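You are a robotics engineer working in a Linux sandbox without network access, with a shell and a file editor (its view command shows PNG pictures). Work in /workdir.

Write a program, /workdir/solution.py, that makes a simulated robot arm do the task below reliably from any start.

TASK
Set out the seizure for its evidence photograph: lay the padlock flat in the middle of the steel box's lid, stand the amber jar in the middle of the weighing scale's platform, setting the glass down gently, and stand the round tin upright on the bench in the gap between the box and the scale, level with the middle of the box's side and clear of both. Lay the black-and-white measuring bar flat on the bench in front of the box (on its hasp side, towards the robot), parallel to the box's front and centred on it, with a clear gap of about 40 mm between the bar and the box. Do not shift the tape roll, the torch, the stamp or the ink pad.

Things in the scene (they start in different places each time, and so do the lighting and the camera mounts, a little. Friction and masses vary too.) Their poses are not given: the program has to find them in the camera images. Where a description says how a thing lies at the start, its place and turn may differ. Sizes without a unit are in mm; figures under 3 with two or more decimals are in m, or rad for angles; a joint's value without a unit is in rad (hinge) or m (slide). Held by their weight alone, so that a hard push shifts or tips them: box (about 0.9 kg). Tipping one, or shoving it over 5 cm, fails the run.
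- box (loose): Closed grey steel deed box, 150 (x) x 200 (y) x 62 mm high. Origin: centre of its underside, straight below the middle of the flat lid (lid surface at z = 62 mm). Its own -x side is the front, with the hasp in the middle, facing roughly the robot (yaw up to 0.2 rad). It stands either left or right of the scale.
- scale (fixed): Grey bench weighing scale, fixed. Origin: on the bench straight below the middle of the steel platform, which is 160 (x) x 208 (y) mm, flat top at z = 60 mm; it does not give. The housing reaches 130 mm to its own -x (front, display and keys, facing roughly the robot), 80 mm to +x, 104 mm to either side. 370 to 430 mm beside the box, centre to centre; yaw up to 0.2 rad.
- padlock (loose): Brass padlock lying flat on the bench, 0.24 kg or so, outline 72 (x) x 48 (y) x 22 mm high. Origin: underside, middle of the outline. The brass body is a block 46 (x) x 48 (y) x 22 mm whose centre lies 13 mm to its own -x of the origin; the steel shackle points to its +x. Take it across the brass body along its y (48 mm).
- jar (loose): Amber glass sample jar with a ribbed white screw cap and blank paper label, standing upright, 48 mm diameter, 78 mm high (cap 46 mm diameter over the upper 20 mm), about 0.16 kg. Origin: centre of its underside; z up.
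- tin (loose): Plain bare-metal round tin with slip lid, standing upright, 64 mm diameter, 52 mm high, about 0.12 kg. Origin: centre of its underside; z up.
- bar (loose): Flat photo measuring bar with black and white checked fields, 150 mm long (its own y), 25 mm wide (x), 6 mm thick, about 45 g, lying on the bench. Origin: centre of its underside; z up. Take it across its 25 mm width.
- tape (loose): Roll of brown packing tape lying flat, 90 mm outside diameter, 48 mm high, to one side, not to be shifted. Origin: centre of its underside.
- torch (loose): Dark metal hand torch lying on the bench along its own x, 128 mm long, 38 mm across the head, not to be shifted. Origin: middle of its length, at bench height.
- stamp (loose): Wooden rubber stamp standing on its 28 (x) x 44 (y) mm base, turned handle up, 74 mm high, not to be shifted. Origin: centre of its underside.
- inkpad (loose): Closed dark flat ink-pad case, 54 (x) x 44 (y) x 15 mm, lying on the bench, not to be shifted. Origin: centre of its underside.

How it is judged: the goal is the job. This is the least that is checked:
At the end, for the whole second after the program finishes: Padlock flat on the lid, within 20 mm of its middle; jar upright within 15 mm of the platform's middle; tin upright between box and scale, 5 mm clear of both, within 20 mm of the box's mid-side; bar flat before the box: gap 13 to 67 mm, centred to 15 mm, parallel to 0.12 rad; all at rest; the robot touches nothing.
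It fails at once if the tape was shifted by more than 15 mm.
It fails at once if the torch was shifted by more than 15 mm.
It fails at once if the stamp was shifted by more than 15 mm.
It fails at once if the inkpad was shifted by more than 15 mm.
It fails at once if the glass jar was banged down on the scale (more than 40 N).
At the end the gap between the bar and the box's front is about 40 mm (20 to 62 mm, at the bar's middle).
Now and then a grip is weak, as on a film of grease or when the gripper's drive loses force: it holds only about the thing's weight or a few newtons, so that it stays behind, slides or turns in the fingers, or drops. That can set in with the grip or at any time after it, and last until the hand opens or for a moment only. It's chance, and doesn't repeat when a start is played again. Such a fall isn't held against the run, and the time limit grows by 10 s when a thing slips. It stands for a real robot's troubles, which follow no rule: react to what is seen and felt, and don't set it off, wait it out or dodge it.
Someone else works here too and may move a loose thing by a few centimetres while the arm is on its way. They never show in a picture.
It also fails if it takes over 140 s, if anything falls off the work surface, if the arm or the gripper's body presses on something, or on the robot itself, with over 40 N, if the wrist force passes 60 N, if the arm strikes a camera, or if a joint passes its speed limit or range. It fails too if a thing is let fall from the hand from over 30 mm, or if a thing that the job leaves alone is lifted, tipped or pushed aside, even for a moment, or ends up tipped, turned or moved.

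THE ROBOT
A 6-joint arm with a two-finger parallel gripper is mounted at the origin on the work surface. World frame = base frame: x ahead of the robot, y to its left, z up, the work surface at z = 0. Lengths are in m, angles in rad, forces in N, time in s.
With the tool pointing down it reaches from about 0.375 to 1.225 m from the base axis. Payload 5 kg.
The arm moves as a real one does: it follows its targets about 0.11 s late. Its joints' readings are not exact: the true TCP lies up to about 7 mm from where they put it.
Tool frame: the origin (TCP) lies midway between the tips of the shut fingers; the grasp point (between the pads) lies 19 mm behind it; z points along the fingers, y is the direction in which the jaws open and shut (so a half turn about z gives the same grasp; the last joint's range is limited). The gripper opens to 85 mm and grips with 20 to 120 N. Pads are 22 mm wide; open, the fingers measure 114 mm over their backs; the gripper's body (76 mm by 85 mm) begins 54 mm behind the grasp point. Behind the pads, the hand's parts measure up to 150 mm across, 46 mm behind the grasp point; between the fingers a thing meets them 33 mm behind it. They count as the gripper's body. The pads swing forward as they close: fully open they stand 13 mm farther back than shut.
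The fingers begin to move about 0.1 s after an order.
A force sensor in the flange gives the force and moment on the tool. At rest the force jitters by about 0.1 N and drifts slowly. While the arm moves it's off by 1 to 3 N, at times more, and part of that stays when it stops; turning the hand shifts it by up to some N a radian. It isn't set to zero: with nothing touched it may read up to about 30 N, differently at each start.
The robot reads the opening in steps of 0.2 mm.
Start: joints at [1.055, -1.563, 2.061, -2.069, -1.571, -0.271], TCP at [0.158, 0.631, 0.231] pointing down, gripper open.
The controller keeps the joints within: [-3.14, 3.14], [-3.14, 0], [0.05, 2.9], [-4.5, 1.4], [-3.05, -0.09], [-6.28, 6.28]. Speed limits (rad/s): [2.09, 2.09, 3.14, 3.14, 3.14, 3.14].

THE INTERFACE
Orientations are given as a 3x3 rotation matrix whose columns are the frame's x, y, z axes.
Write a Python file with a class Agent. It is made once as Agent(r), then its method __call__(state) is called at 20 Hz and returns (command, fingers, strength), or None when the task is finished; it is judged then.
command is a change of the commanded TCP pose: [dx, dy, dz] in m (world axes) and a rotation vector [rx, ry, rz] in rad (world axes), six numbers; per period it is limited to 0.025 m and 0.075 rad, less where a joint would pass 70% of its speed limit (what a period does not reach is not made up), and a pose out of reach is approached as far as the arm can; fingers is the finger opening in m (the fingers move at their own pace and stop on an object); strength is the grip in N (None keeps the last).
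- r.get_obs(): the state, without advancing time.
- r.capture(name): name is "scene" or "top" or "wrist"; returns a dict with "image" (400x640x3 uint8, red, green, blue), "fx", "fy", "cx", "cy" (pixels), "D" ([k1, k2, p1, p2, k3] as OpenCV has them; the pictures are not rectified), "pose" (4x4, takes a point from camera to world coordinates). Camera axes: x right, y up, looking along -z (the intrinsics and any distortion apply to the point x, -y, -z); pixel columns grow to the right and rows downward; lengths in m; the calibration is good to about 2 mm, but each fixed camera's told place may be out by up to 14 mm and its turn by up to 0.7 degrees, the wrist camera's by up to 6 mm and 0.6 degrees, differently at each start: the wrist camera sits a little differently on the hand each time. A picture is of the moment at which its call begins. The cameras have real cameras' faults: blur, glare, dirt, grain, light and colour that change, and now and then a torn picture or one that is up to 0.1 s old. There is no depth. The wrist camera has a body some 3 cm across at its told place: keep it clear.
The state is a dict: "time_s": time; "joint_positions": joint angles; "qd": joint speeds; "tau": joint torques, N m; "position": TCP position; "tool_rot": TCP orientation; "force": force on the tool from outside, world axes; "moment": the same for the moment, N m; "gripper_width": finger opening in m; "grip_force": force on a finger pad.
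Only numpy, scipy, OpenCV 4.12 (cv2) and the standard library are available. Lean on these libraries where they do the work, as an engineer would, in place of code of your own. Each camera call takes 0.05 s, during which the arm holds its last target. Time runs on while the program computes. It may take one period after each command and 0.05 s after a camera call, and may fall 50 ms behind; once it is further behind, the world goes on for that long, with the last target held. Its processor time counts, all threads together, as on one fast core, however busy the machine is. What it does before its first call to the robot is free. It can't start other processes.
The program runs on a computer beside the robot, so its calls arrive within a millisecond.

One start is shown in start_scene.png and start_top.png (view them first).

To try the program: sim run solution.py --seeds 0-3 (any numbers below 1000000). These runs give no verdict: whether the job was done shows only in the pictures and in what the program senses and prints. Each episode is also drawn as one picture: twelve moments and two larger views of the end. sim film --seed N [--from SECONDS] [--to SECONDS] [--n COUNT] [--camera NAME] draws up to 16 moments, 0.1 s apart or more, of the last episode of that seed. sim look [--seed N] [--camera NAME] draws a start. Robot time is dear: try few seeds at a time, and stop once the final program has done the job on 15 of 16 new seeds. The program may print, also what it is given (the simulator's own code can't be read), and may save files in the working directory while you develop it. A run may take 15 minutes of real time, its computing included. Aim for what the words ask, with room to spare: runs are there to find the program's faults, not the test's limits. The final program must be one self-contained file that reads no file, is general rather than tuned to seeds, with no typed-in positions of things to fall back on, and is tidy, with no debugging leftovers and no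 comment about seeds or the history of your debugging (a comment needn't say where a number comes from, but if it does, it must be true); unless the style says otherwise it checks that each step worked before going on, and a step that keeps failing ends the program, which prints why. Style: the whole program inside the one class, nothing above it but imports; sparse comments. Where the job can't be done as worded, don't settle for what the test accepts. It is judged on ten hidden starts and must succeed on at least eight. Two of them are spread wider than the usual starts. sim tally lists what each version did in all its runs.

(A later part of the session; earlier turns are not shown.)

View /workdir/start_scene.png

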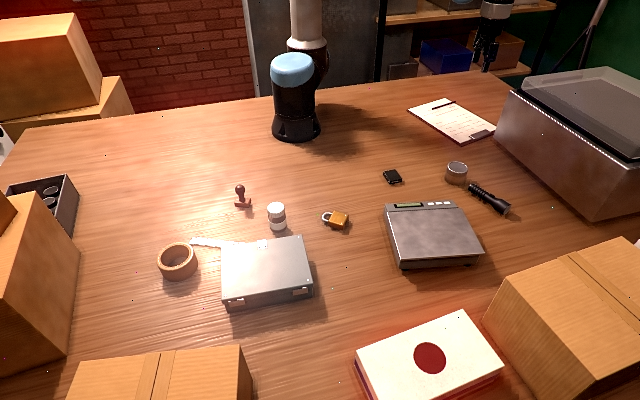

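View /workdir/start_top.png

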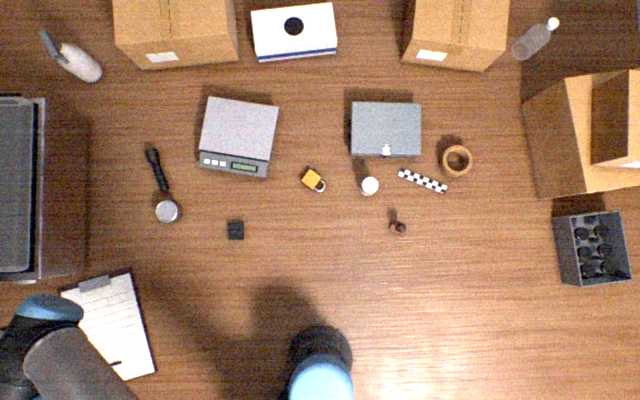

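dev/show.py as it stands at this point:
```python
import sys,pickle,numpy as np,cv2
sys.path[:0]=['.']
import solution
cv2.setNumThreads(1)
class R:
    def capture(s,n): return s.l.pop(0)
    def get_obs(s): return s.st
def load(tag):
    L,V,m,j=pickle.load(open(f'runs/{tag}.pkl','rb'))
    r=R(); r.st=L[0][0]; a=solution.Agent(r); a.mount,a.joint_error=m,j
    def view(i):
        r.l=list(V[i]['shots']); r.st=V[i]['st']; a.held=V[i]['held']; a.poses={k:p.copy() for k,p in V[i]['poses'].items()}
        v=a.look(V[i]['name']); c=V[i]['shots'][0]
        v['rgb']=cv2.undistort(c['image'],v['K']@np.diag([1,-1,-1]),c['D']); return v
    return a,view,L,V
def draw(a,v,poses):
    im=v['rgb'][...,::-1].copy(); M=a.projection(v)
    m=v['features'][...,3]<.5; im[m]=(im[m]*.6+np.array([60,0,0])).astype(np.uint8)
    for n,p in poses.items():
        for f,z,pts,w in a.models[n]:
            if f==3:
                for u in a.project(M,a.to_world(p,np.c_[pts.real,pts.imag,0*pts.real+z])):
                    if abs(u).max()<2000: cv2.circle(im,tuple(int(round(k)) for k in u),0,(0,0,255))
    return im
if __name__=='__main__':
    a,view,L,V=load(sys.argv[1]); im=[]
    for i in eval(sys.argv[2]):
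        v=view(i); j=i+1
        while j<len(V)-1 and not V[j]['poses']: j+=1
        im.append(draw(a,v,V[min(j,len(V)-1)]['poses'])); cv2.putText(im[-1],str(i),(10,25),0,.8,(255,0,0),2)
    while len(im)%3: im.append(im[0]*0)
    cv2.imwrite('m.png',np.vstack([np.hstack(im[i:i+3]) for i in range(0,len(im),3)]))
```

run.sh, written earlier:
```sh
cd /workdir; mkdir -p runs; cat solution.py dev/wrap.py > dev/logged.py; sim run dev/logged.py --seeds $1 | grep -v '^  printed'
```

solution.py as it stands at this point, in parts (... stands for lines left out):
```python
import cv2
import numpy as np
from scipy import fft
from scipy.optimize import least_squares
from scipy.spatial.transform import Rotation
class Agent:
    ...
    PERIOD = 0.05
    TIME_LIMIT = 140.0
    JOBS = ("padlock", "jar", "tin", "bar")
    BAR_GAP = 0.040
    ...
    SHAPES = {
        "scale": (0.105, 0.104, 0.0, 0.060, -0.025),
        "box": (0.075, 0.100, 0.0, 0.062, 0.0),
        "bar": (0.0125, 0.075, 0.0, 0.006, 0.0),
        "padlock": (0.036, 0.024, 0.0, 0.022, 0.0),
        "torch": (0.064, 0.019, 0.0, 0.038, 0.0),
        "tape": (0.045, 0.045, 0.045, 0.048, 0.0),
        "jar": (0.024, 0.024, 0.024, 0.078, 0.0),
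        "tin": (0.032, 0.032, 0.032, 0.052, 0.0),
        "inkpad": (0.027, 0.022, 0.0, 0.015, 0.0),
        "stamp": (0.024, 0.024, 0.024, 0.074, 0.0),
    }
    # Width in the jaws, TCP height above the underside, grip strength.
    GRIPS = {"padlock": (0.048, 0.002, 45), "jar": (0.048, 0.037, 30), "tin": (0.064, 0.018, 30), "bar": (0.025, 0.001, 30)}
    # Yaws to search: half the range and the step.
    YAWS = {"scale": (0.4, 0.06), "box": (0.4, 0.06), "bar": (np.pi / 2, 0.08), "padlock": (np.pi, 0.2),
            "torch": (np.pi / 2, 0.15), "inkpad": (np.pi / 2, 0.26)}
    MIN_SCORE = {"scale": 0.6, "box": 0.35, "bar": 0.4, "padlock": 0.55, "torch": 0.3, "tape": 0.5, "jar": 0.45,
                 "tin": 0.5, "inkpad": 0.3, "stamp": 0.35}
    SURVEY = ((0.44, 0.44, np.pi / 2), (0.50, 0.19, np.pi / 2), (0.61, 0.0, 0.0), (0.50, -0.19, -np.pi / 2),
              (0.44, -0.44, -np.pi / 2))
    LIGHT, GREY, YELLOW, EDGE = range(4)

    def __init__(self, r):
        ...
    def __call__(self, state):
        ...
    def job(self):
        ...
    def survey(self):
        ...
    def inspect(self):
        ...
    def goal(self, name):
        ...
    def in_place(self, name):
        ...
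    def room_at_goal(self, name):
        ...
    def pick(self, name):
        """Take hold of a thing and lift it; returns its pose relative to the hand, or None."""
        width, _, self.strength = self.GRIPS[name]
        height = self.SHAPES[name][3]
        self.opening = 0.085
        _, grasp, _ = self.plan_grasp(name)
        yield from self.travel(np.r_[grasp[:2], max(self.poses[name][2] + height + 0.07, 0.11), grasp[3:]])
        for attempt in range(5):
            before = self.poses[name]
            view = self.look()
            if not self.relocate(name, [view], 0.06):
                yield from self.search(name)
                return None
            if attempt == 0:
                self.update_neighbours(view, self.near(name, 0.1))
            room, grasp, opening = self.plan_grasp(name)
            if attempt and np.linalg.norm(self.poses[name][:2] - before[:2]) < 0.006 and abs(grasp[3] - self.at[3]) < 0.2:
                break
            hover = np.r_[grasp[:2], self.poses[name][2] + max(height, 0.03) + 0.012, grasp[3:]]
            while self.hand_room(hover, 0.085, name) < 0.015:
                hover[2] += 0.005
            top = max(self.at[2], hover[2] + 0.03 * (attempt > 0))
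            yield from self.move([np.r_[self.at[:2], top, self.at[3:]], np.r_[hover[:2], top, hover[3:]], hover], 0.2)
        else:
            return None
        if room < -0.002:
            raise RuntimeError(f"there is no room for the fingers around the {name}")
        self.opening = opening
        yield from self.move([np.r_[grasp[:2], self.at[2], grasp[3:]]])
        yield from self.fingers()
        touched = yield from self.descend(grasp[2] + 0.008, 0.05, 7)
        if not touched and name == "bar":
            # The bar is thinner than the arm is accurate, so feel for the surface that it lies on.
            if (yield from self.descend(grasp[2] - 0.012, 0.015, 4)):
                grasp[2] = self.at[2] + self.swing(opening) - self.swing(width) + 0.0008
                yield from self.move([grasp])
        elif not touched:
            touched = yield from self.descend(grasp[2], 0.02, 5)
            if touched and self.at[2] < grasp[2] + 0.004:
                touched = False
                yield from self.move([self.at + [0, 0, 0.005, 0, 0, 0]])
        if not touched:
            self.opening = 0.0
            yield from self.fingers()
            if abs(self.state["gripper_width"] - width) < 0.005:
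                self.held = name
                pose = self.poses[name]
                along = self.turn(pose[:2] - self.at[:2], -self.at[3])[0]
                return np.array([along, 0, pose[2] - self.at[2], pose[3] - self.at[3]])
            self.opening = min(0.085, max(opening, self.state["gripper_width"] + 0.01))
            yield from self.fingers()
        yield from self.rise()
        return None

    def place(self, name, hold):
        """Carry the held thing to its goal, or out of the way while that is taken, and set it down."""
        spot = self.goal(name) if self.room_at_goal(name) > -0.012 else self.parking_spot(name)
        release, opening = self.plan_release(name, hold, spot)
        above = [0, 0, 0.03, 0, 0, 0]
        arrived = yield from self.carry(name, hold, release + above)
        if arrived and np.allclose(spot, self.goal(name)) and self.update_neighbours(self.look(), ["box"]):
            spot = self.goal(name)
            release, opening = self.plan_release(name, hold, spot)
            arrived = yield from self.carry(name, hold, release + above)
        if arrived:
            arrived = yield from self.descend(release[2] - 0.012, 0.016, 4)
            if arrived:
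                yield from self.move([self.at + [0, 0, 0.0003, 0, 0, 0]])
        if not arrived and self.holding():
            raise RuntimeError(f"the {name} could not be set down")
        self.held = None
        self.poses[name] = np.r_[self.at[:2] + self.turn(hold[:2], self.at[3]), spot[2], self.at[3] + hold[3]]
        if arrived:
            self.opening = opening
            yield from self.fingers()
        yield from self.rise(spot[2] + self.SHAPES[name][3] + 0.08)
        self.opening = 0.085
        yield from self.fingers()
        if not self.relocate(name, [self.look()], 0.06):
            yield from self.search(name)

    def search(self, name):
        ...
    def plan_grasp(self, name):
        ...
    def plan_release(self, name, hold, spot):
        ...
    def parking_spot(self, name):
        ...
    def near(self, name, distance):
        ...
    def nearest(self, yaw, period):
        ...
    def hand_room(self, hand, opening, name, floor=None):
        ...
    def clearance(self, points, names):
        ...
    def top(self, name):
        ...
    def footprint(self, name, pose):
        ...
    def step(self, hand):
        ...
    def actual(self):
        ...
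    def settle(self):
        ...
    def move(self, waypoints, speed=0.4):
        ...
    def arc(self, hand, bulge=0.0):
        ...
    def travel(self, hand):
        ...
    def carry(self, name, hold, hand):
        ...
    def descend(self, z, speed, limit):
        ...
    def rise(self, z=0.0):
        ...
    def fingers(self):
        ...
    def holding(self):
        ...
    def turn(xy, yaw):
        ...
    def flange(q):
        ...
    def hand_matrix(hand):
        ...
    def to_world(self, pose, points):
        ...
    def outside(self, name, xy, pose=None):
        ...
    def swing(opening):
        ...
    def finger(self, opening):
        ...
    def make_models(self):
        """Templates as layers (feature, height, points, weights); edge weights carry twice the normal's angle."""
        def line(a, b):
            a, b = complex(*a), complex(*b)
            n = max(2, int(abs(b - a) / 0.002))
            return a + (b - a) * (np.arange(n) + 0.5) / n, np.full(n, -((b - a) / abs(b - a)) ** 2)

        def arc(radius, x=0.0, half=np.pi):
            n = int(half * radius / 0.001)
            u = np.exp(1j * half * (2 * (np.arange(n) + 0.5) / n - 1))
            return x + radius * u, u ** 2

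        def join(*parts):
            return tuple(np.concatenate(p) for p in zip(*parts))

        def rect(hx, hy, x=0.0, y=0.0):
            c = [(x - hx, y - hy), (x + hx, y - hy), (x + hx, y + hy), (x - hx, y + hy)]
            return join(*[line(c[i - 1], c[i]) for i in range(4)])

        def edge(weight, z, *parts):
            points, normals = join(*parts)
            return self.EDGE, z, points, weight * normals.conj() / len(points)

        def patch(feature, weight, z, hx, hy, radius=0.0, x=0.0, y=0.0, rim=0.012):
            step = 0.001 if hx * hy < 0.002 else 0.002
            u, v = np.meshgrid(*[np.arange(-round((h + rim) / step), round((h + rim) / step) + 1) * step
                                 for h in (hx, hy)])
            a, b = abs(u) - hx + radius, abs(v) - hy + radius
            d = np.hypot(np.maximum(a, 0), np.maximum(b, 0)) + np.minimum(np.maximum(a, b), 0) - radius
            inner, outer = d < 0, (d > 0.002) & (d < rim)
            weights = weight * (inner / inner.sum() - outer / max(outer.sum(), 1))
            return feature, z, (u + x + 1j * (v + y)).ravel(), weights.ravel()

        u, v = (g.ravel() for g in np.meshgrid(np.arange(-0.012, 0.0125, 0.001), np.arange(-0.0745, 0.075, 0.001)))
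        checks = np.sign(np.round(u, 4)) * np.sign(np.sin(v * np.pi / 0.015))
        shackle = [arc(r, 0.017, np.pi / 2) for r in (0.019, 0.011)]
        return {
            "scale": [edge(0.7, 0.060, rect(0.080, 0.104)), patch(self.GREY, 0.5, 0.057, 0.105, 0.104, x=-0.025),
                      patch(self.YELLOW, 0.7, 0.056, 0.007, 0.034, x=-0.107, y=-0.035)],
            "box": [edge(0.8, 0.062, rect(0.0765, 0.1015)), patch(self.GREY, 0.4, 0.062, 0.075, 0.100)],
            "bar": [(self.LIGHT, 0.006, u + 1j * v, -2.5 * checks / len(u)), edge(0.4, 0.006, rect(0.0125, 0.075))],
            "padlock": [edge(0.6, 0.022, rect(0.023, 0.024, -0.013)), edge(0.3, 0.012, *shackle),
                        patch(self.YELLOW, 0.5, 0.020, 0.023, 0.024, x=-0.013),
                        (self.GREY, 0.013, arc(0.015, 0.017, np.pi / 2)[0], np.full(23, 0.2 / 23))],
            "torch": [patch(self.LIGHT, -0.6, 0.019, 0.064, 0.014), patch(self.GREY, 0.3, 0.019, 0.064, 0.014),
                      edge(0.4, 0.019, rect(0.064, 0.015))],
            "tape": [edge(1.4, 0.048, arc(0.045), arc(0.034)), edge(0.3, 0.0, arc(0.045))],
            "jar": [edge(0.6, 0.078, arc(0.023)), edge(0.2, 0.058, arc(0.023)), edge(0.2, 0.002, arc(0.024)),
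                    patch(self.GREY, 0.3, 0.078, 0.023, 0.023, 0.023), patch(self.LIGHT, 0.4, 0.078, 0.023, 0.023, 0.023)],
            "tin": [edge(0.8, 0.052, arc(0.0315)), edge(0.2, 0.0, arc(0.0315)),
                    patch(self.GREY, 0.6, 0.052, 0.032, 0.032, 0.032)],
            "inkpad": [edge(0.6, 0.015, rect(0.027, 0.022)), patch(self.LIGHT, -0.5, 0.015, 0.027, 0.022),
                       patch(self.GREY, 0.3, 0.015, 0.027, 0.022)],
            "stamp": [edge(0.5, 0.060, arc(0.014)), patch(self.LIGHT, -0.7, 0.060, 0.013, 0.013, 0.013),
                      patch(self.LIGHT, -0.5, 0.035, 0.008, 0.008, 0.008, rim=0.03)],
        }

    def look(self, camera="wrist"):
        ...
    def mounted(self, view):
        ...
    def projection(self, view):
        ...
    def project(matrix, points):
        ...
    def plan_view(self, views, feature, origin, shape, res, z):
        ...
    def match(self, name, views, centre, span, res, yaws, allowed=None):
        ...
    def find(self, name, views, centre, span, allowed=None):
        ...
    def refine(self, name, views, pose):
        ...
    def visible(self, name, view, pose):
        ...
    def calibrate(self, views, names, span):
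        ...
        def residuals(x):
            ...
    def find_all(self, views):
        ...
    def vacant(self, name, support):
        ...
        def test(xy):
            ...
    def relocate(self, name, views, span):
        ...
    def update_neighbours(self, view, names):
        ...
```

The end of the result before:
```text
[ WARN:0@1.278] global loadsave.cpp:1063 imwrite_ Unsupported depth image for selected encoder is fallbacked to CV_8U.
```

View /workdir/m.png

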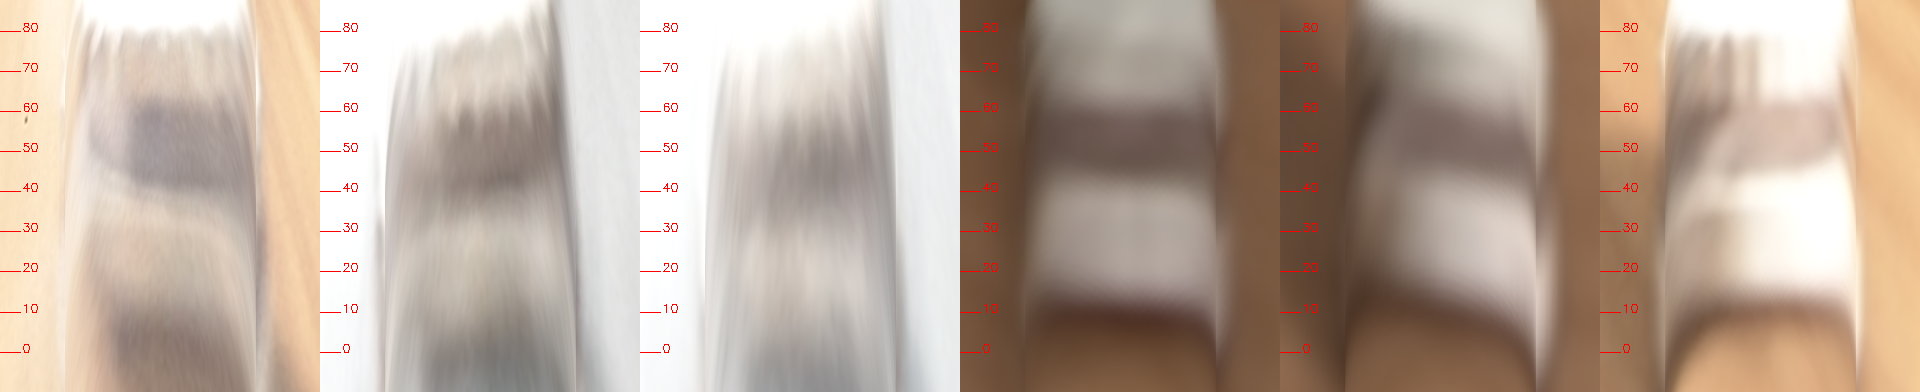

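```bash
cd /workdir; python3 - <<'E'
s=open('solution.py').read()
a=s.index('            "jar": [edge('); b=s.index('            "tin": [edge(')
s=s[:a]+'''            # The jar's "yaw" points at the camera, where its side shows bands: glass, label, glass, cap.
            "jar": [edge(0.5, 0.078, arc(0.023)), edge(0.15, 0.060, facing), edge(0.15, 0.042, facing),
                    edge(0.1, 0.010, facing), patch(self.GREY, 0.2, 0.078, 0.023, 0.023, 0.023),
                    patch(self.LIGHT, 0.3, 0.078, 0.023, 0.023, 0.023),
                    band(0.4, 0.070, facing[0]), band(-1.0, 0.051, facing[0]), band(0.3, 0.027, facing[0]),
                    band(0.3, 0.051, 0.008 + np.array([0.030j, 0.034j, -0.030j, -0.034j]))],
'''+s[b:]
s=s.replace('''        u, v = (g.ravel()''','''        def band(weight, z, points, feature=self.LIGHT):
            return feature, z, points, np.full(len(points), weight / len(points))

        facing = arc(0.0235, half=1.0)
        u, v = (g.ravel()''')
s=s.replace("(self.GREY, 0.013, arc(0.015, 0.017, np.pi / 2)[0], np.full(23, 0.2 / 23))","band(0.2, 0.013, arc(0.015, 0.017, np.pi / 2)[0], self.GREY)")
s=s.replace('''"inkpad": (np.pi / 2, 0.26)}''','''"inkpad": (np.pi / 2, 0.26), "jar": (np.pi, 0.5)}''')
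open('solution.py','w').write(s)
E
cat > dev/t1.py <<'E'
import sys; sys.path[:0]=['dev']
from show import *
np.set_printoptions(precision=4,suppress=True)
a,view,L,V=load('8373')
for i in (3,4,10,11,13,14,15,18,19,20):
    v=view(i); p=V[14 if i>12 else 12]['poses']['jar']; a.poses=V[14]['poses']
    print(i,a.find('jar',[v],p,.08),p, a.find('jar',[v],p,.1,lambda g:(np.linalg.norm(g-p[:2],axis=-1)>.02)&a.vacant('jar','scale' if i>12 else None)(g))[0])
E
python3 dev/t1.py
```

```text
3 (0.8806582689285278, array([ 0.4604, -0.1562,  0.    , -0.1   ])) [ 0.4574 -0.1552  0.      0.    ] 0.5392159223556519
4 (0.8392933011054993, array([ 0.4604, -0.1572,  0.    , -1.18  ])) [ 0.4574 -0.1552  0.      0.    ] 0.40678173303604126
10 (0.8423834443092346, array([ 0.4584, -0.1562,  0.    , -1.26  ])) [ 0.4574 -0.1552  0.      0.    ] 0.396513968706131
11 (0.8550591468811035, array([ 0.4584, -0.1552,  0.    , -1.18  ])) [ 0.4574 -0.1552  0.      0.    ] 0.4407472014427185
13 (0.7635266184806824, array([ 0.6445, -0.285 ,  0.06  , -1.58  ])) [ 0.6455 -0.284   0.06    0.0888] 0.4459817707538605
14 (0.6049584150314331, array([ 0.6445, -0.286 ,  0.06  , -1.5   ])) [ 0.6455 -0.284   0.06    0.0888] 0.41451287269592285
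15 (0.5673997402191162, array([ 0.6465, -0.286 ,  0.06  , -0.42  ])) [ 0.6455 -0.284   0.06    0.0888] 0.4611586630344391
18 (0.7434244155883789, array([ 0.6465, -0.288 ,  0.06  ,  1.32  ])) [ 0.6455 -0.284   0.06    0.0888] 0.4631400406360626
19 (0.5670830011367798, array([ 0.6485, -0.288 ,  0.06  , -3.    ])) [ 0.6455 -0.284   0.06    0.0888] 0.38982826471328735
20 (0.6001121401786804, array([ 0.6275, -0.305 ,  0.06  , -2.08  ])) [ 0.6455 -0.284   0.06    0.0888] 0.6001121401786804
```

```bash
cd /workdir; python3 - <<'E'
s=open('solution.py').read()
s=s.replace('"jar": 0.45,','"jar": 0.5,')
a=s.index("        touched = yield from self.descend(grasp[2] + 0.008"); b=s.index("        if not touched:\n            self.opening = 0.0")
s=s[:a]+'''        touched = yield from self.descend(grasp[2] + 0.005, 0.025, 4)
        if not touched:
            # The bar is thinner than the arm is accurate, so feel for the surface that it lies on.
            if (yield from self.descend(grasp[2] - 0.012 * (name == "bar"), 0.012, 4)):
                grasp[2] = self.at[2] + self.swing(opening) - self.swing(width) + (0.0008 if name == "bar" else 0.003)
                yield from self.move([grasp])
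'''+s[b:]
s=s.replace('''            arrived = yield from self.descend(release[2] - 0.012, 0.016, 4)
''','''            arrived = ((yield from self.descend(release[2] + 0.004, 0.016, 4))
                       or (yield from self.descend(release[2] - 0.012, 0.006, 3)))
''')
open('solution.py','w').write(s)
E
rm runs/*; sh dev/run.sh 0-3; for f in runs/*.txt; do echo == $f; grep -v 'grasp\|look\|^[0-9.]* *find .* -9.0' $f | tail -n +11; done
```

```text
seed 0: ran (71.58 s, 3.73 s of it while the program computed)
  peaks (forces smoothed over 0.04 s; joint_speed as a share of its limit): {'wrist_N': 59.25, 'joint_speed': 0.54}
    tag 8373
    Done: all four things are in place.
seed 1: ran (77.43 s, 3.68 s of it while the program computed)
  peaks (forces smoothed over 0.04 s; joint_speed as a share of its limit): {'wrist_N': 29.72, 'joint_speed': 0.37}
    tag 2278
    Done: all four things are in place.
seed 2: ran (68.39 s, 3.54 s of it while the program computed)
  peaks (forces smoothed over 0.04 s; joint_speed as a share of its limit): {'wrist_N': 41.7, 'joint_speed': 0.44}; upsets: ['padlock was moved 19 mm at 11.9 s']
    tag 628
    Done: all four things are in place.
seed 3: stopped at 59.93 s: the force at the wrist passed 60 N (59.93 s, 3.63 s of it while the program computed)
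  peaks (forces smoothed over 0.04 s; joint_speed as a share of its limit): {'wrist_N': 63.59, 'joint_speed': 0.58}; upsets: ['padlock was moved 25 mm at 12.3 s']
    tag 7525
seed 0 drawn, picture: /workdir/pics/film_18_0.png
seed 1 drawn, picture: /workdir/pics/film_18_1.png
seed 2 drawn, picture: /workdir/pics/film_18_2.png
seed 3 drawn, picture: /workdir/pics/film_18_3.png
4 run
== runs/2278.txt
7.85 missing [] [ 3.9538  0.9172 -1.2184  1.3616 -3.7926 -3.1927] [0.     0.6142 1.4927 1.2186 0.3235 0.    ]
7.85 PICK padlock
12.51    find padlock 1.0433 [ 0.5193 -0.1015  0.     -1.632 ] d [1. 0.]
13.46    find padlock 0.8461 [ 0.5193 -0.1015  0.     -1.632 ] d [0. 0.]
15.46 descend 0.007 0.025 touch False 0.007
16.06 descend 0.002 0.012 touch False 0.002
16.51 picked padlock [ 0.01   0.    -0.002  0.   ] 0.0471 47.7828
16.51    release padlock [ 0.6647 -0.266   0.064  -1.3908  0.      0.    ] 0.068
19.11    find box 0.3232 [ 0.677  -0.3253  0.      0.18  ] d [ 10.5 -49.5]
20.97 descend 0.068 0.016 touch True 0.0717
22.62    find padlock 1.0367 [ 0.6665 -0.2758  0.062  -1.4   ] d [0. 0.]
22.62 PICK jar
24.40    find jar 1.0991 [ 0.2826 -0.3159  0.     -1.74  ] d [1. 0.]
24.40    find inkpad 0.6117 [ 0.3637 -0.2463  0.     -0.26  ] d [ -5. -10.]
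25.44    find jar 1.1652 [ 0.2826 -0.3159  0.     -1.74  ] d [0. 0.]
28.01 descend 0.042 0.025 touch False 0.042
28.61 descend 0.037 0.012 touch False 0.037
29.06 picked jar [ 0.      0.     -0.037  -0.3492] 0.047 29.9006
29.06    release jar [ 0.6736  0.1419  0.097  -1.2624  0.      0.    ] 0.068
35.41 descend 0.101 0.016 touch False 0.101
36.01 descend 0.085 0.006 touch True 0.099
37.76    find jar 1.146 [ 0.6736  0.1419  0.06   -1.5   ] d [0. 0.]
37.76 PICK tin
39.22    find tin 1.1234 [0.4568 0.0888 0.     0.    ] d [0. 0.]
40.17    find tin 1.1371 [0.4568 0.0888 0.     0.    ] d [0. 0.]
42.37 descend 0.023 0.025 touch False 0.023
42.97 descend 0.018 0.012 touch False 0.018
43.42 picked tin [ 0.      0.     -0.018   0.7388] 0.0633 33.0285
43.42    release tin [ 0.629  -0.0702  0.018  -0.7388  0.      0.    ] 0.084
44.47 MOVE STOPPED [ 0.4575  0.0887  0.0524 -0.7388  0.      0.    ] 0.0491
45.97    find tin 1.1232 [0.4455 0.0777 0.     0.    ] d [-12. -11.]
45.97 PICK tin
46.93    find tin 1.1135 [0.4465 0.0777 0.     0.    ] d [1. 0.]
47.88    find tin 1.1422 [0.4465 0.0777 0.     0.    ] d [0. 0.]
50.08 descend 0.023 0.025 touch False 0.023
50.68 descend 0.018 0.012 touch False 0.018
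51.13 picked tin [ 0.      0.     -0.018   0.7388] 0.0633 31.7632
51.13    release tin [ 0.629  -0.0702  0.018  -0.7388  0.      0.    ] 0.084
55.63 descend 0.022 0.016 touch False 0.022
56.33 descend 0.006 0.006 touch True 0.0194
57.83    find tin 0.9335 [ 0.628  -0.0692  0.      0.    ] d [-1.  1.]
57.83 PICK bar
59.93    find bar 0.8518 [0.3423 0.2823 0.     0.8672] d [-1.  1.]
60.98    find bar 0.8388 [0.3423 0.2823 0.     0.8672] d [0. 0.]
63.13 descend 0.006 0.025 touch False 0.006
63.88 descend -0.011 0.012 touch True 0.0001
64.58 picked bar [ 0.      0.     -0.0033  1.5708] 0.0238 29.1484
64.58    release bar [ 0.541  -0.2987  0.0089 -1.3908  0.0501 -0.2755] 0.035
70.78 descend 0.0129 0.016 touch False 0.0129
71.83 descend -0.0031 0.006 touch True 0.0083
73.93    find bar 0.9853 [ 0.542  -0.2977  0.      0.1728] d [1. 1.]
73.93    find bar 0.1309 [ 0.597  -0.2887  0.062  -1.28  ] d [56. 10.]
75.80    find box 0.7274 [ 0.665  -0.2743  0.      0.1896] d [-1.5  1.5]
75.80    find padlock 0.9918 [ 0.6665 -0.2758  0.062  -1.432 ] d [0. 0.]
75.80    find tin 1.0368 [ 0.628  -0.0702  0.      0.    ] d [ 0. -1.]
75.80    find bar 0.7493 [ 0.54   -0.2997  0.      0.16  ] d [-2. -2.]
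75.80 END padlock [ 0.     0.     0.    -1.612]
75.80 END jar [-0.      0.      0.     -1.4592]
75.80 END tin [-0.001 -0.     0.     0.   ]
75.80 END bar [-0.001 -0.001  0.    -0.02 ]
== runs/628.txt
7.85 missing [] [0.1104 2.4055 0.4827 0.4032 2.3879 1.6615] [ 0.      0.4201  0.5844  0.5833 -0.173   0.    ]
7.85 PICK padlock
12.44    find padlock 0.9978 [ 0.5673 -0.042   0.      0.864 ] d [17. -8.]
12.44    find jar 0.8595 [ 0.4484 -0.0258  0.     -1.66  ] d [ 0. -0.]
13.60    find padlock 1.0218 [ 0.5673 -0.042   0.      0.864 ] d [ 0. -0.]
15.60 descend 0.007 0.025 touch False 0.007
16.20 descend 0.002 0.012 touch False 0.002
16.55 picked padlock [-0.01    0.     -0.002   3.1416] 0.0471 46.8582
16.55    release padlock [ 0.6465  0.1456  0.064  -1.7316  0.      0.    ] 0.068
19.25    find box 0.4786 [ 0.6466  0.157   0.     -0.1608] d [-1.5  1.5]
21.27 descend 0.068 0.016 touch False 0.068
22.02 descend 0.052 0.006 touch True 0.0651
23.72    find padlock 0.844 [0.6481 0.1555 0.062  1.432 ] d [0. 0.]
23.72 PICK jar
25.14    find jar 0.9172 [ 0.4484 -0.0258  0.     -2.    ] d [ 0. -0.]
26.17    find jar 0.8921 [ 0.4484 -0.0258  0.     -1.84  ] d [0. 0.]
28.73 descend 0.042 0.025 touch False 0.042
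29.33 descend 0.037 0.012 touch False 0.037
29.78 picked jar [ 0.      0.     -0.037  -0.1084] 0.0471 29.8648
29.78    release jar [ 0.661  -0.2333  0.097  -1.6424  0.      0.    ] 0.068
34.48 descend 0.101 0.016 touch False 0.101
35.08 descend 0.085 0.006 touch True 0.099
36.83    find jar 0.7615 [ 0.661  -0.2323  0.06   -2.    ] d [0. 1.]
36.83 PICK tin
38.30    find tin 0.9602 [ 0.5069 -0.3964  0.      0.    ] d [1. 2.]
38.30    find tape 0.8817 [ 0.612  -0.4657  0.      0.    ] d [1. 2.]
39.30    find tin 0.6677 [ 0.5059 -0.3964  0.      0.    ] d [-1.  0.]
41.50 descend 0.023 0.025 touch False 0.023
42.10 descend 0.018 0.012 touch False 0.018
42.55 picked tin [ 0.      0.     -0.018   1.6424] 0.0633 33.5936
42.55    release tin [ 0.618  -0.0301  0.018  -1.6424  0.      0.    ] 0.084
48.05 descend 0.022 0.016 touch False 0.022
48.95 descend 0.006 0.006 touch True 0.0182
50.50    find tin 0.5961 [ 0.618  -0.0301  0.      0.    ] d [ 0. -0.]
50.50 PICK bar
52.30    find bar 0.6902 [ 0.434   0.2769  0.     -0.0128] d [-1.  1.]
52.30    find stamp 0.8222 [0.358 0.191 0.    0.   ] d [-2.  1.]
53.36    find bar 0.5961 [ 0.433   0.2769  0.     -0.0128] d [-1.  0.]
55.51 descend 0.006 0.025 touch False 0.006
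56.21 descend -0.011 0.012 touch True 0.0008
56.96 picked bar [ 0.      0.     -0.004   1.5708] 0.0238 29.1825
56.96    release bar [ 0.5223  0.1759  0.0096 -1.7316 -0.0448 -0.2764] 0.035
61.61 descend 0.0136 0.016 touch False 0.0136
62.71 descend -0.0024 0.006 touch True 0.0087
64.86    find bar 0.6845 [ 0.5223  0.1759  0.     -0.1472] d [0. 0.]
64.86    find bar 0.1617 [ 0.5783  0.1409  0.062  -0.1728] d [ 56. -35.]
66.77    find box 0.903 [ 0.6481  0.157   0.     -0.1608] d [0.  1.5]
66.77    find padlock 1.0244 [0.6491 0.1555 0.062  1.4   ] d [1. 0.]
66.77    find tin 1.0884 [ 0.618  -0.0311  0.      0.    ] d [ 0. -1.]
66.77 END padlock [0.001  0.     0.     1.5608]
66.77 END jar [ 0.     0.001  0.    -1.82 ]
66.77 END tin [ 0.    -0.001  0.     0.   ]
66.77 END bar [0.     0.     0.     0.0136]
== runs/8373.txt
7.85 missing [] [ 2.1134  2.3201  0.5829  2.8208 -0.5034 -3.4619] [ 0.      0.3843  0.6476  0.6176 -0.1754  0.    ]
7.85 PICK padlock
13.19    find padlock 0.8307 [ 0.4246  0.1631  0.     -1.    ] d [-2. -3.]
14.19    find padlock 0.7704 [ 0.4236  0.1641  0.     -1.032 ] d [-1.  1.]
16.29 descend 0.007 0.025 touch False 0.007
16.89 descend 0.002 0.012 touch False 0.002
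17.34 picked padlock [ 0.01   0.    -0.002  0.   ] 0.0471 46.7752
17.34    release padlock [ 0.6407  0.1093  0.064  -1.7604  0.      0.    ] 0.068
19.79    find box 0.3182 [ 0.6328  0.08    0.     -0.2016] d [ -6.  -19.5]
21.80 descend 0.068 0.016 touch False 0.068
22.45 descend 0.052 0.006 touch True 0.0658
24.10    find padlock 1.0987 [ 0.6368  0.0985  0.062  -1.736 ] d [-2. -1.]
24.10 PICK jar
25.73    find jar 0.8176 [ 0.458  -0.1556  0.     -1.16  ] d [-2.  1.]
25.73    find jar 0.4279 [ 0.507  -0.2176  0.06    0.24  ] d [ 47. -61.]
26.80    find jar 0.8153 [ 0.457  -0.1556  0.     -1.18  ] d [-1.  0.]
29.37 descend 0.042 0.025 touch False 0.042
29.97 descend 0.037 0.012 touch False 0.037
30.42 picked jar [ 0.      0.     -0.037   0.3186] 0.0471 29.7411
30.42    release jar [ 0.6453 -0.2843  0.097  -1.5388  0.      0.    ] 0.068
35.12 descend 0.101 0.016 touch False 0.101
35.77 descend 0.085 0.006 touch True 0.0989
37.57    find jar 0.7388 [ 0.6433 -0.2843  0.06   -1.58  ] d [-2.  0.]
37.57 PICK tin
40.33    find tin 0.959 [0.2975 0.3214 0.     0.    ] d [-4. -1.]
41.27    find tin 0.9192 [0.2975 0.3224 0.     0.    ] d [0. 1.]
43.48 descend 0.023 0.025 touch False 0.023
44.08 descend 0.018 0.012 touch False 0.018
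44.52 picked tin [ 0.      0.     -0.018   1.5388] 0.0633 31.5161
44.52    release tin [ 0.6024 -0.0901  0.018  -1.5388  0.      0.    ] 0.084
50.33 descend 0.022 0.016 touch False 0.022
51.02 descend 0.006 0.006 touch True 0.0194
52.48    find tin 1.0445 [ 0.6004 -0.0921  0.      0.    ] d [-2. -2.]
52.48 PICK bar
54.23    find bar 0.4608 [ 0.3944 -0.365   0.      0.8384] d [-3. -2.]
55.23    find bar 0.4289 [ 0.3934 -0.365   0.      0.8384] d [-1.  0.]
57.42 descend 0.006 0.025 touch False 0.006
58.12 descend -0.011 0.012 touch True 0.0008
58.83 picked bar [ 0.      0.     -0.004   1.5708] 0.0238 29.2414
58.83    release bar [ 0.5136  0.1235  0.0096 -1.7604 -0.0528 -0.275 ] 0.035
64.72 descend 0.0136 0.016 touch False 0.0136
65.88 descend -0.0024 0.006 touch True 0.0083
68.08    find bar 0.5778 [ 0.5126  0.1225  0.     -0.1984] d [-1. -1.]
68.08    find bar 0.1099 [ 0.5746  0.1365  0.062  -0.1888] d [61. 13.]
69.95    find box 0.8217 [ 0.6358  0.101   0.     -0.1896] d [-3.   1.5]
69.95    find padlock 1.099 [ 0.6378  0.1005  0.062  -1.736 ] d [1. 2.]
69.95    find tin 1.1191 [ 0.6024 -0.0911  0.      0.    ] d [2. 1.]
69.95 END padlock [-0.001   0.001   0.     -1.5464]
69.95 END jar [-0.002   0.      0.     -1.6688]
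69.95 END tin [ 0.    -0.001  0.     0.   ]
69.95 END bar [-0.001  -0.001   0.     -0.0088]
```

```bash
cd /workdir; cat > dev/peaks.py <<'E'
import pickle,numpy as np,sys
np.set_printoptions(precision=1,suppress=True)
for tag in sys.argv[2:]:
    L=pickle.load(open(f'/workdir/runs/{tag}.pkl','rb'))[0]
    F=np.array([l[0]['force'] for l in L]); print('==',tag)
    idx=[i for i in range(30,len(L)) if np.linalg.norm(F[i]-np.median(F[i-30:i],0))>float(sys.argv[1])]
    idx=sorted({j for i in idx for j in range(i-2,min(i+3,len(L)))})
    for i in idx:
        st,at,o,h,p=L[i]; print(round(st['time_s'],2),h,round(at[2]*1000,1),round(p[2]*1000,2),F[i]-np.median(F[i-30:i],0),round(o*1000,1),round(st['gripper_width']*1000,1),round(st['grip_force'],1))
E
python3 dev/peaks.py 16 8373 628 2278; python3 - <<'E'
import pickle,numpy as np
np.set_printoptions(precision=2,suppress=True)
L=pickle.load(open('/workdir/runs/2278.pkl','rb'))[0]
for st,at,o,h,p in L:
    t=st['time_s']
    if 43.2<t<44.6 or (16.3<t<21.4 and int(t*20)%3==0): print(round(t,2),round(at[2]*1000,1),round(p[2]*1000,2),st['force'],st['moment'],round(st['gripper_width'],4),round(st['grip_force'],1))
E
```

View /workdir/pics/film_18_1.png

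```text
== 8373
57.88 None 0.0 1.84 [ 0.2 -0.3 -0.7] 47.0 47.0 0.0
57.92 None -0.6 1.24 [-0.2  0.2 -0.4] 47.0 47.0 0.0
57.98 None 0.8 0.79 [-9.3 15.1 35.9] 47.0 47.0 18.6
58.02 None 0.8 0.63 [-17.8  26.6  65.3] 47.0 47.0 32.9
58.08 None 0.8 0.83 [-9.4 14.5 31.9] 47.0 47.0 16.1
58.12 None 4.0 0.97 [-3.8  5.9 11.8] 47.0 47.0 6.0
58.17 None 4.0 1.08 [-1.5  2.3  5.1] 47.0 47.0 2.9
65.67 bar 7.6 8.56 [-0.4 -0.2  2. ] 0.0 23.8 30.5
65.72 bar 8.3 8.33 [-3.2  0.2  8.7] 0.0 23.8 33.7
65.78 bar 8.3 8.16 [-7.4  0.3 16.5] 0.0 23.8 37.5
65.83 bar 8.3 8.26 [-5.6 -0.4 12.3] 0.0 23.8 35.3
65.88 bar 8.6 8.4 [-2.7 -0.8  6.9] 0.0 23.8 32.7
== 628
55.96 None 0.0 1.84 [-0.5  0.4  0.3] 47.0 47.0 0.0
56.01 None -0.6 1.24 [-0.4 -0.2  0. ] 47.0 47.0 0.0
56.06 None 0.8 0.82 [-10.  -4.  24.] 47.0 47.0 12.4
56.11 None 0.8 0.59 [-20.1  -7.1  46.3] 47.0 47.0 23.2
56.16 None 0.8 0.77 [-14.1  -4.4  28.8] 47.0 47.0 14.5
56.21 None 4.0 0.95 [-6.9 -2.3 13.7] 47.0 47.0 6.9
56.26 None 4.0 1.08 [-2.8 -0.7  5.3] 47.0 47.0 3.0
== 2278
20.77 padlock 70.0 72.47 [-0.2 -0.3  0.6] 0.0 46.8 54.5
20.82 padlock 71.7 71.72 [-2.2  1.5 11. ] 0.0 46.8 55.9
20.87 padlock 71.7 71.56 [-2.6  1.6 16.4] 0.0 46.8 56.5
20.92 padlock 71.7 71.8 [ 0.4 -1.1  4.2] 0.0 46.8 55.1
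20.97 padlock 72.0 71.94 [ 0.5 -0.1  1.6] 0.0 46.8 54.8
63.68 None -1.2 0.7 [-0.4 -0.2  0.5] 47.0 47.0 0.0
63.73 None 0.1 0.1 [-0.6 -0.4  5.5] 47.0 47.0 2.9
63.78 None 0.1 -0.22 [-13.4  -4.1  33.8] 47.0 47.0 16.9
63.83 None 0.1 -0.09 [-9.6 -3.7 21.3] 47.0 47.0 10.6
63.88 None 3.3 0.09 [-2.8 -1.3  5.5] 47.0 47.0 2.7
63.93 None 3.3 0.25 [ 0.4  0.9 -1. ] 47.0 47.0 0.0
16.36 2.0 2.35 [-5.04 -7.99 -2.69] [ 0.31  0.27 -0.01] 0.0471 47.7
16.51 3.0 2.33 [-4.19 -8.7  -0.93] [ 0.16  0.03 -0.01] 0.0471 47.8
16.66 12.0 3.5 [-4.18 -8.38 -9.4 ] [ 0.04 -0.01 -0.01] 0.0471 46.9
16.81 29.0 12.38 [ -4.24  -7.9  -10.32] [ 0.05 -0.03 -0.02] 0.0471 46.9
16.96 46.8 28.83 [-3.12 -8.46 -8.12] [ 0.04 -0.03 -0.01] 0.0471 46.9
17.11 58.2 46.22 [-3.63 -7.91 -8.8 ] [ 0.05 -0.03 -0.01] 0.0471 46.9
17.26 60.8 57.55 [-4.04 -9.14 -9.05] [ 0.04 -0.03 -0.01] 0.0471 46.9
17.41 60.8 60.55 [ -3.63  -8.36 -10.16] [ 0.06 -0.01 -0.01] 0.0468 54.5
17.56 67.6 61.09 [ -3.32  -6.91 -10.44] [ 0.17 -0.08 -0.01] 0.0468 54.5
17.71 83.3 68.07 [ -3.09  -5.36 -10.69] [ 0.21 -0.   -0.02] 0.0468 54.5
17.86 93.0 82.64 [-2.91 -7.47 -7.36] [ 0.08  0.15 -0.02] 0.0468 54.5
18.01 94.0 92.36 [-5.32 -7.99 -8.92] [ 0.02  0.11 -0.03] 0.0468 54.5
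18.16 94.0 94.0 [-4.6  -8.37 -8.67] [ 0.01  0.04 -0.04] 0.0468 54.5
18.31 94.0 93.95 [-4.26 -8.39 -9.88] [ 0.02  0.   -0.05] 0.0468 54.5
18.46 94.0 93.89 [-4.51 -9.09 -8.96] [ 0.04 -0.   -0.05] 0.0468 54.5
18.61 94.0 93.85 [-4.26 -7.54 -8.6 ] [ 0.05 -0.   -0.05] 0.0468 54.5
18.76 94.0 93.84 [-3.41 -9.51 -8.09] [-0.09 -0.15 -0.05] 0.0468 54.5
18.91 94.0 93.77 [ -3.09 -10.63  -9.33] [-0.1  -0.16 -0.05] 0.0468 54.5
19.06 94.0 93.68 [-4.35 -9.35 -9.23] [ 0.03 -0.01 -0.05] 0.0468 54.5
19.37 92.4 93.7 [-4.41 -9.76 -9.1 ] [ 0.04  0.01 -0.05] 0.0468 54.5
19.52 90.0 92.42 [-4.42 -9.48 -8.71] [ 0.03  0.01 -0.05] 0.0468 54.5
19.67 87.6 90.05 [-5.15 -9.07 -8.67] [ 0.04  0.   -0.06] 0.0468 54.5
19.82 85.2 87.65 [-4.17 -9.56 -8.77] [ 0.03  0.01 -0.05] 0.0468 54.5
19.97 82.8 85.25 [-3.99 -8.88 -8.58] [ 0.03  0.01 -0.05] 0.0468 54.5
20.12 80.4 82.85 [-4.52 -8.73 -8.84] [ 0.03  0.   -0.05] 0.0468 54.5
20.27 78.0 80.46 [-3.85 -8.91 -9.25] [ 0.04  0.   -0.05] 0.0468 54.5
20.42 75.6 78.06 [-3.67 -8.64 -9.34] [ 0.04  0.   -0.05] 0.0468 54.5
20.57 73.2 75.67 [-3.84 -9.74 -8.48] [ 0.02 -0.   -0.04] 0.0468 54.5
20.72 70.8 73.28 [-4.31 -9.78 -7.94] [ 0.01 -0.   -0.05] 0.0468 54.5
20.87 71.7 71.56 [-6.91 -7.82  7.63] [ 0.45  0.5  -0.05] 0.0468 56.5
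21.02 72.0 71.97 [-3.83 -9.61 -7.33] [-0.03 -0.1  -0.05] 0.0468 54.7
21.17 72.0 72.11 [-3.93 -9.43 -8.87] [ 0.04 -0.   -0.04] 0.0468 54.6
21.32 72.0 72.08 [-4.17 -9.78 -8.49] [ 0.04  0.   -0.04] 0.0468 54.6
43.22 18.0 18.09 [ -5.41 -12.1   -6.4 ] [ 0.01  0.08 -0.18] 0.0659 0.0
43.27 18.0 18.32 [ -6.74 -11.42   0.03] [ 0.17  0.58 -0.18] 0.0633 31.3
43.32 18.0 18.32 [ -6.12 -11.86  -0.69] [ 0.02  0.31 -0.17] 0.0633 31.6
43.37 18.0 18.32 [ -5.61 -11.88  -0.62] [ 0.03  0.33 -0.17] 0.0633 31.6
43.42 19.0 18.31 [ -4.41 -12.16  -4.31] [ 0.08 -0.18 -0.18] 0.0633 33.0
43.47 21.0 18.31 [ -4.2  -12.09  -5.27] [ 0.09 -0.2  -0.19] 0.0633 33.1
43.52 24.0 18.54 [ -4.99 -12.21  -7.76] [ 0.04  0.03 -0.17] 0.0639 6.6
43.57 28.0 19.57 [ -5.08 -12.03  -8.06] [ 0.08  0.01 -0.17] 0.0639 5.4
43.62 33.0 21.56 [ -4.91 -11.97  -8.02] [ 0.08  0.02 -0.17] 0.0639 5.1
43.67 38.6 24.54 [ -4.27 -12.84  -8.06] [ 0.06  0.05 -0.17] 0.0639 4.6
43.72 43.3 28.49 [ -4.79 -12.18  -7.38] [ 0.    0.1  -0.17] 0.0639 4.0
43.77 46.9 33.29 [ -5.08 -12.18  -6.5 ] [-0.02  0.11 -0.17] 0.0639 3.3
43.82 49.6 38.28 [ -3.73 -12.53  -6.41] [-0.04  0.11 -0.17] 0.0637 3.2
43.87 51.2 42.76 [ -5.43 -12.71  -6.6 ] [-0.04  0.12 -0.17] 0.0635 4.7
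43.92 51.8 46.39 [ -5.37 -12.9   -6.5 ] [-0.03  0.12 -0.18] 0.0633 5.1
43.97 51.8 49.06 [ -4.84 -10.99  -2.42] [ 0.08  0.11 -0.18] 0.0613 2.1
44.02 51.8 50.87 [ -4.22 -10.29   3.76] [ 0.22  0.   -0.17] 0.0541 6.6
44.07 51.8 52.01 [ -3.37 -10.35   1.65] [ 0.33 -0.19 -0.17] 0.0506 5.6
44.12 51.8 52.32 [ -3.41 -10.61   0.68] [ 0.35 -0.22 -0.17] 0.0497 5.1
44.17 51.8 52.39 [ -3.07 -10.28   0.68] [ 0.34 -0.24 -0.17] 0.0497 5.1
44.22 53.0 52.38 [ -3.04 -10.59   0.7 ] [ 0.34 -0.25 -0.17] 0.0497 5.2
44.27 52.4 52.4 [ -3.39 -10.12   0.3 ] [ 0.38 -0.29 -0.18] 0.0497 5.2
44.32 52.4 52.55 [ -3.36 -10.88   0.23] [ 0.29 -0.18 -0.17] 0.0493 5.2
44.37 52.4 52.59 [ -3.41 -10.62   0.71] [ 0.26 -0.14 -0.17] 0.0491 5.4
44.42 52.4 52.5 [ -3.61 -10.06   1.96] [ 0.3  -0.17 -0.19] 0.0491 5.8
44.47 54.5 52.47 [-3.53 -9.93  2.37] [ 0.31 -0.16 -0.18] 0.0491 5.9
44.52 58.6 52.5 [ -3.3  -10.39   1.18] [ 0.29 -0.18 -0.18] 0.0491 5.5
44.57 64.9 53.09 [ -3.14 -11.07  -3.85] [ 0.3  -0.15 -0.18] 0.0477 3.4
```

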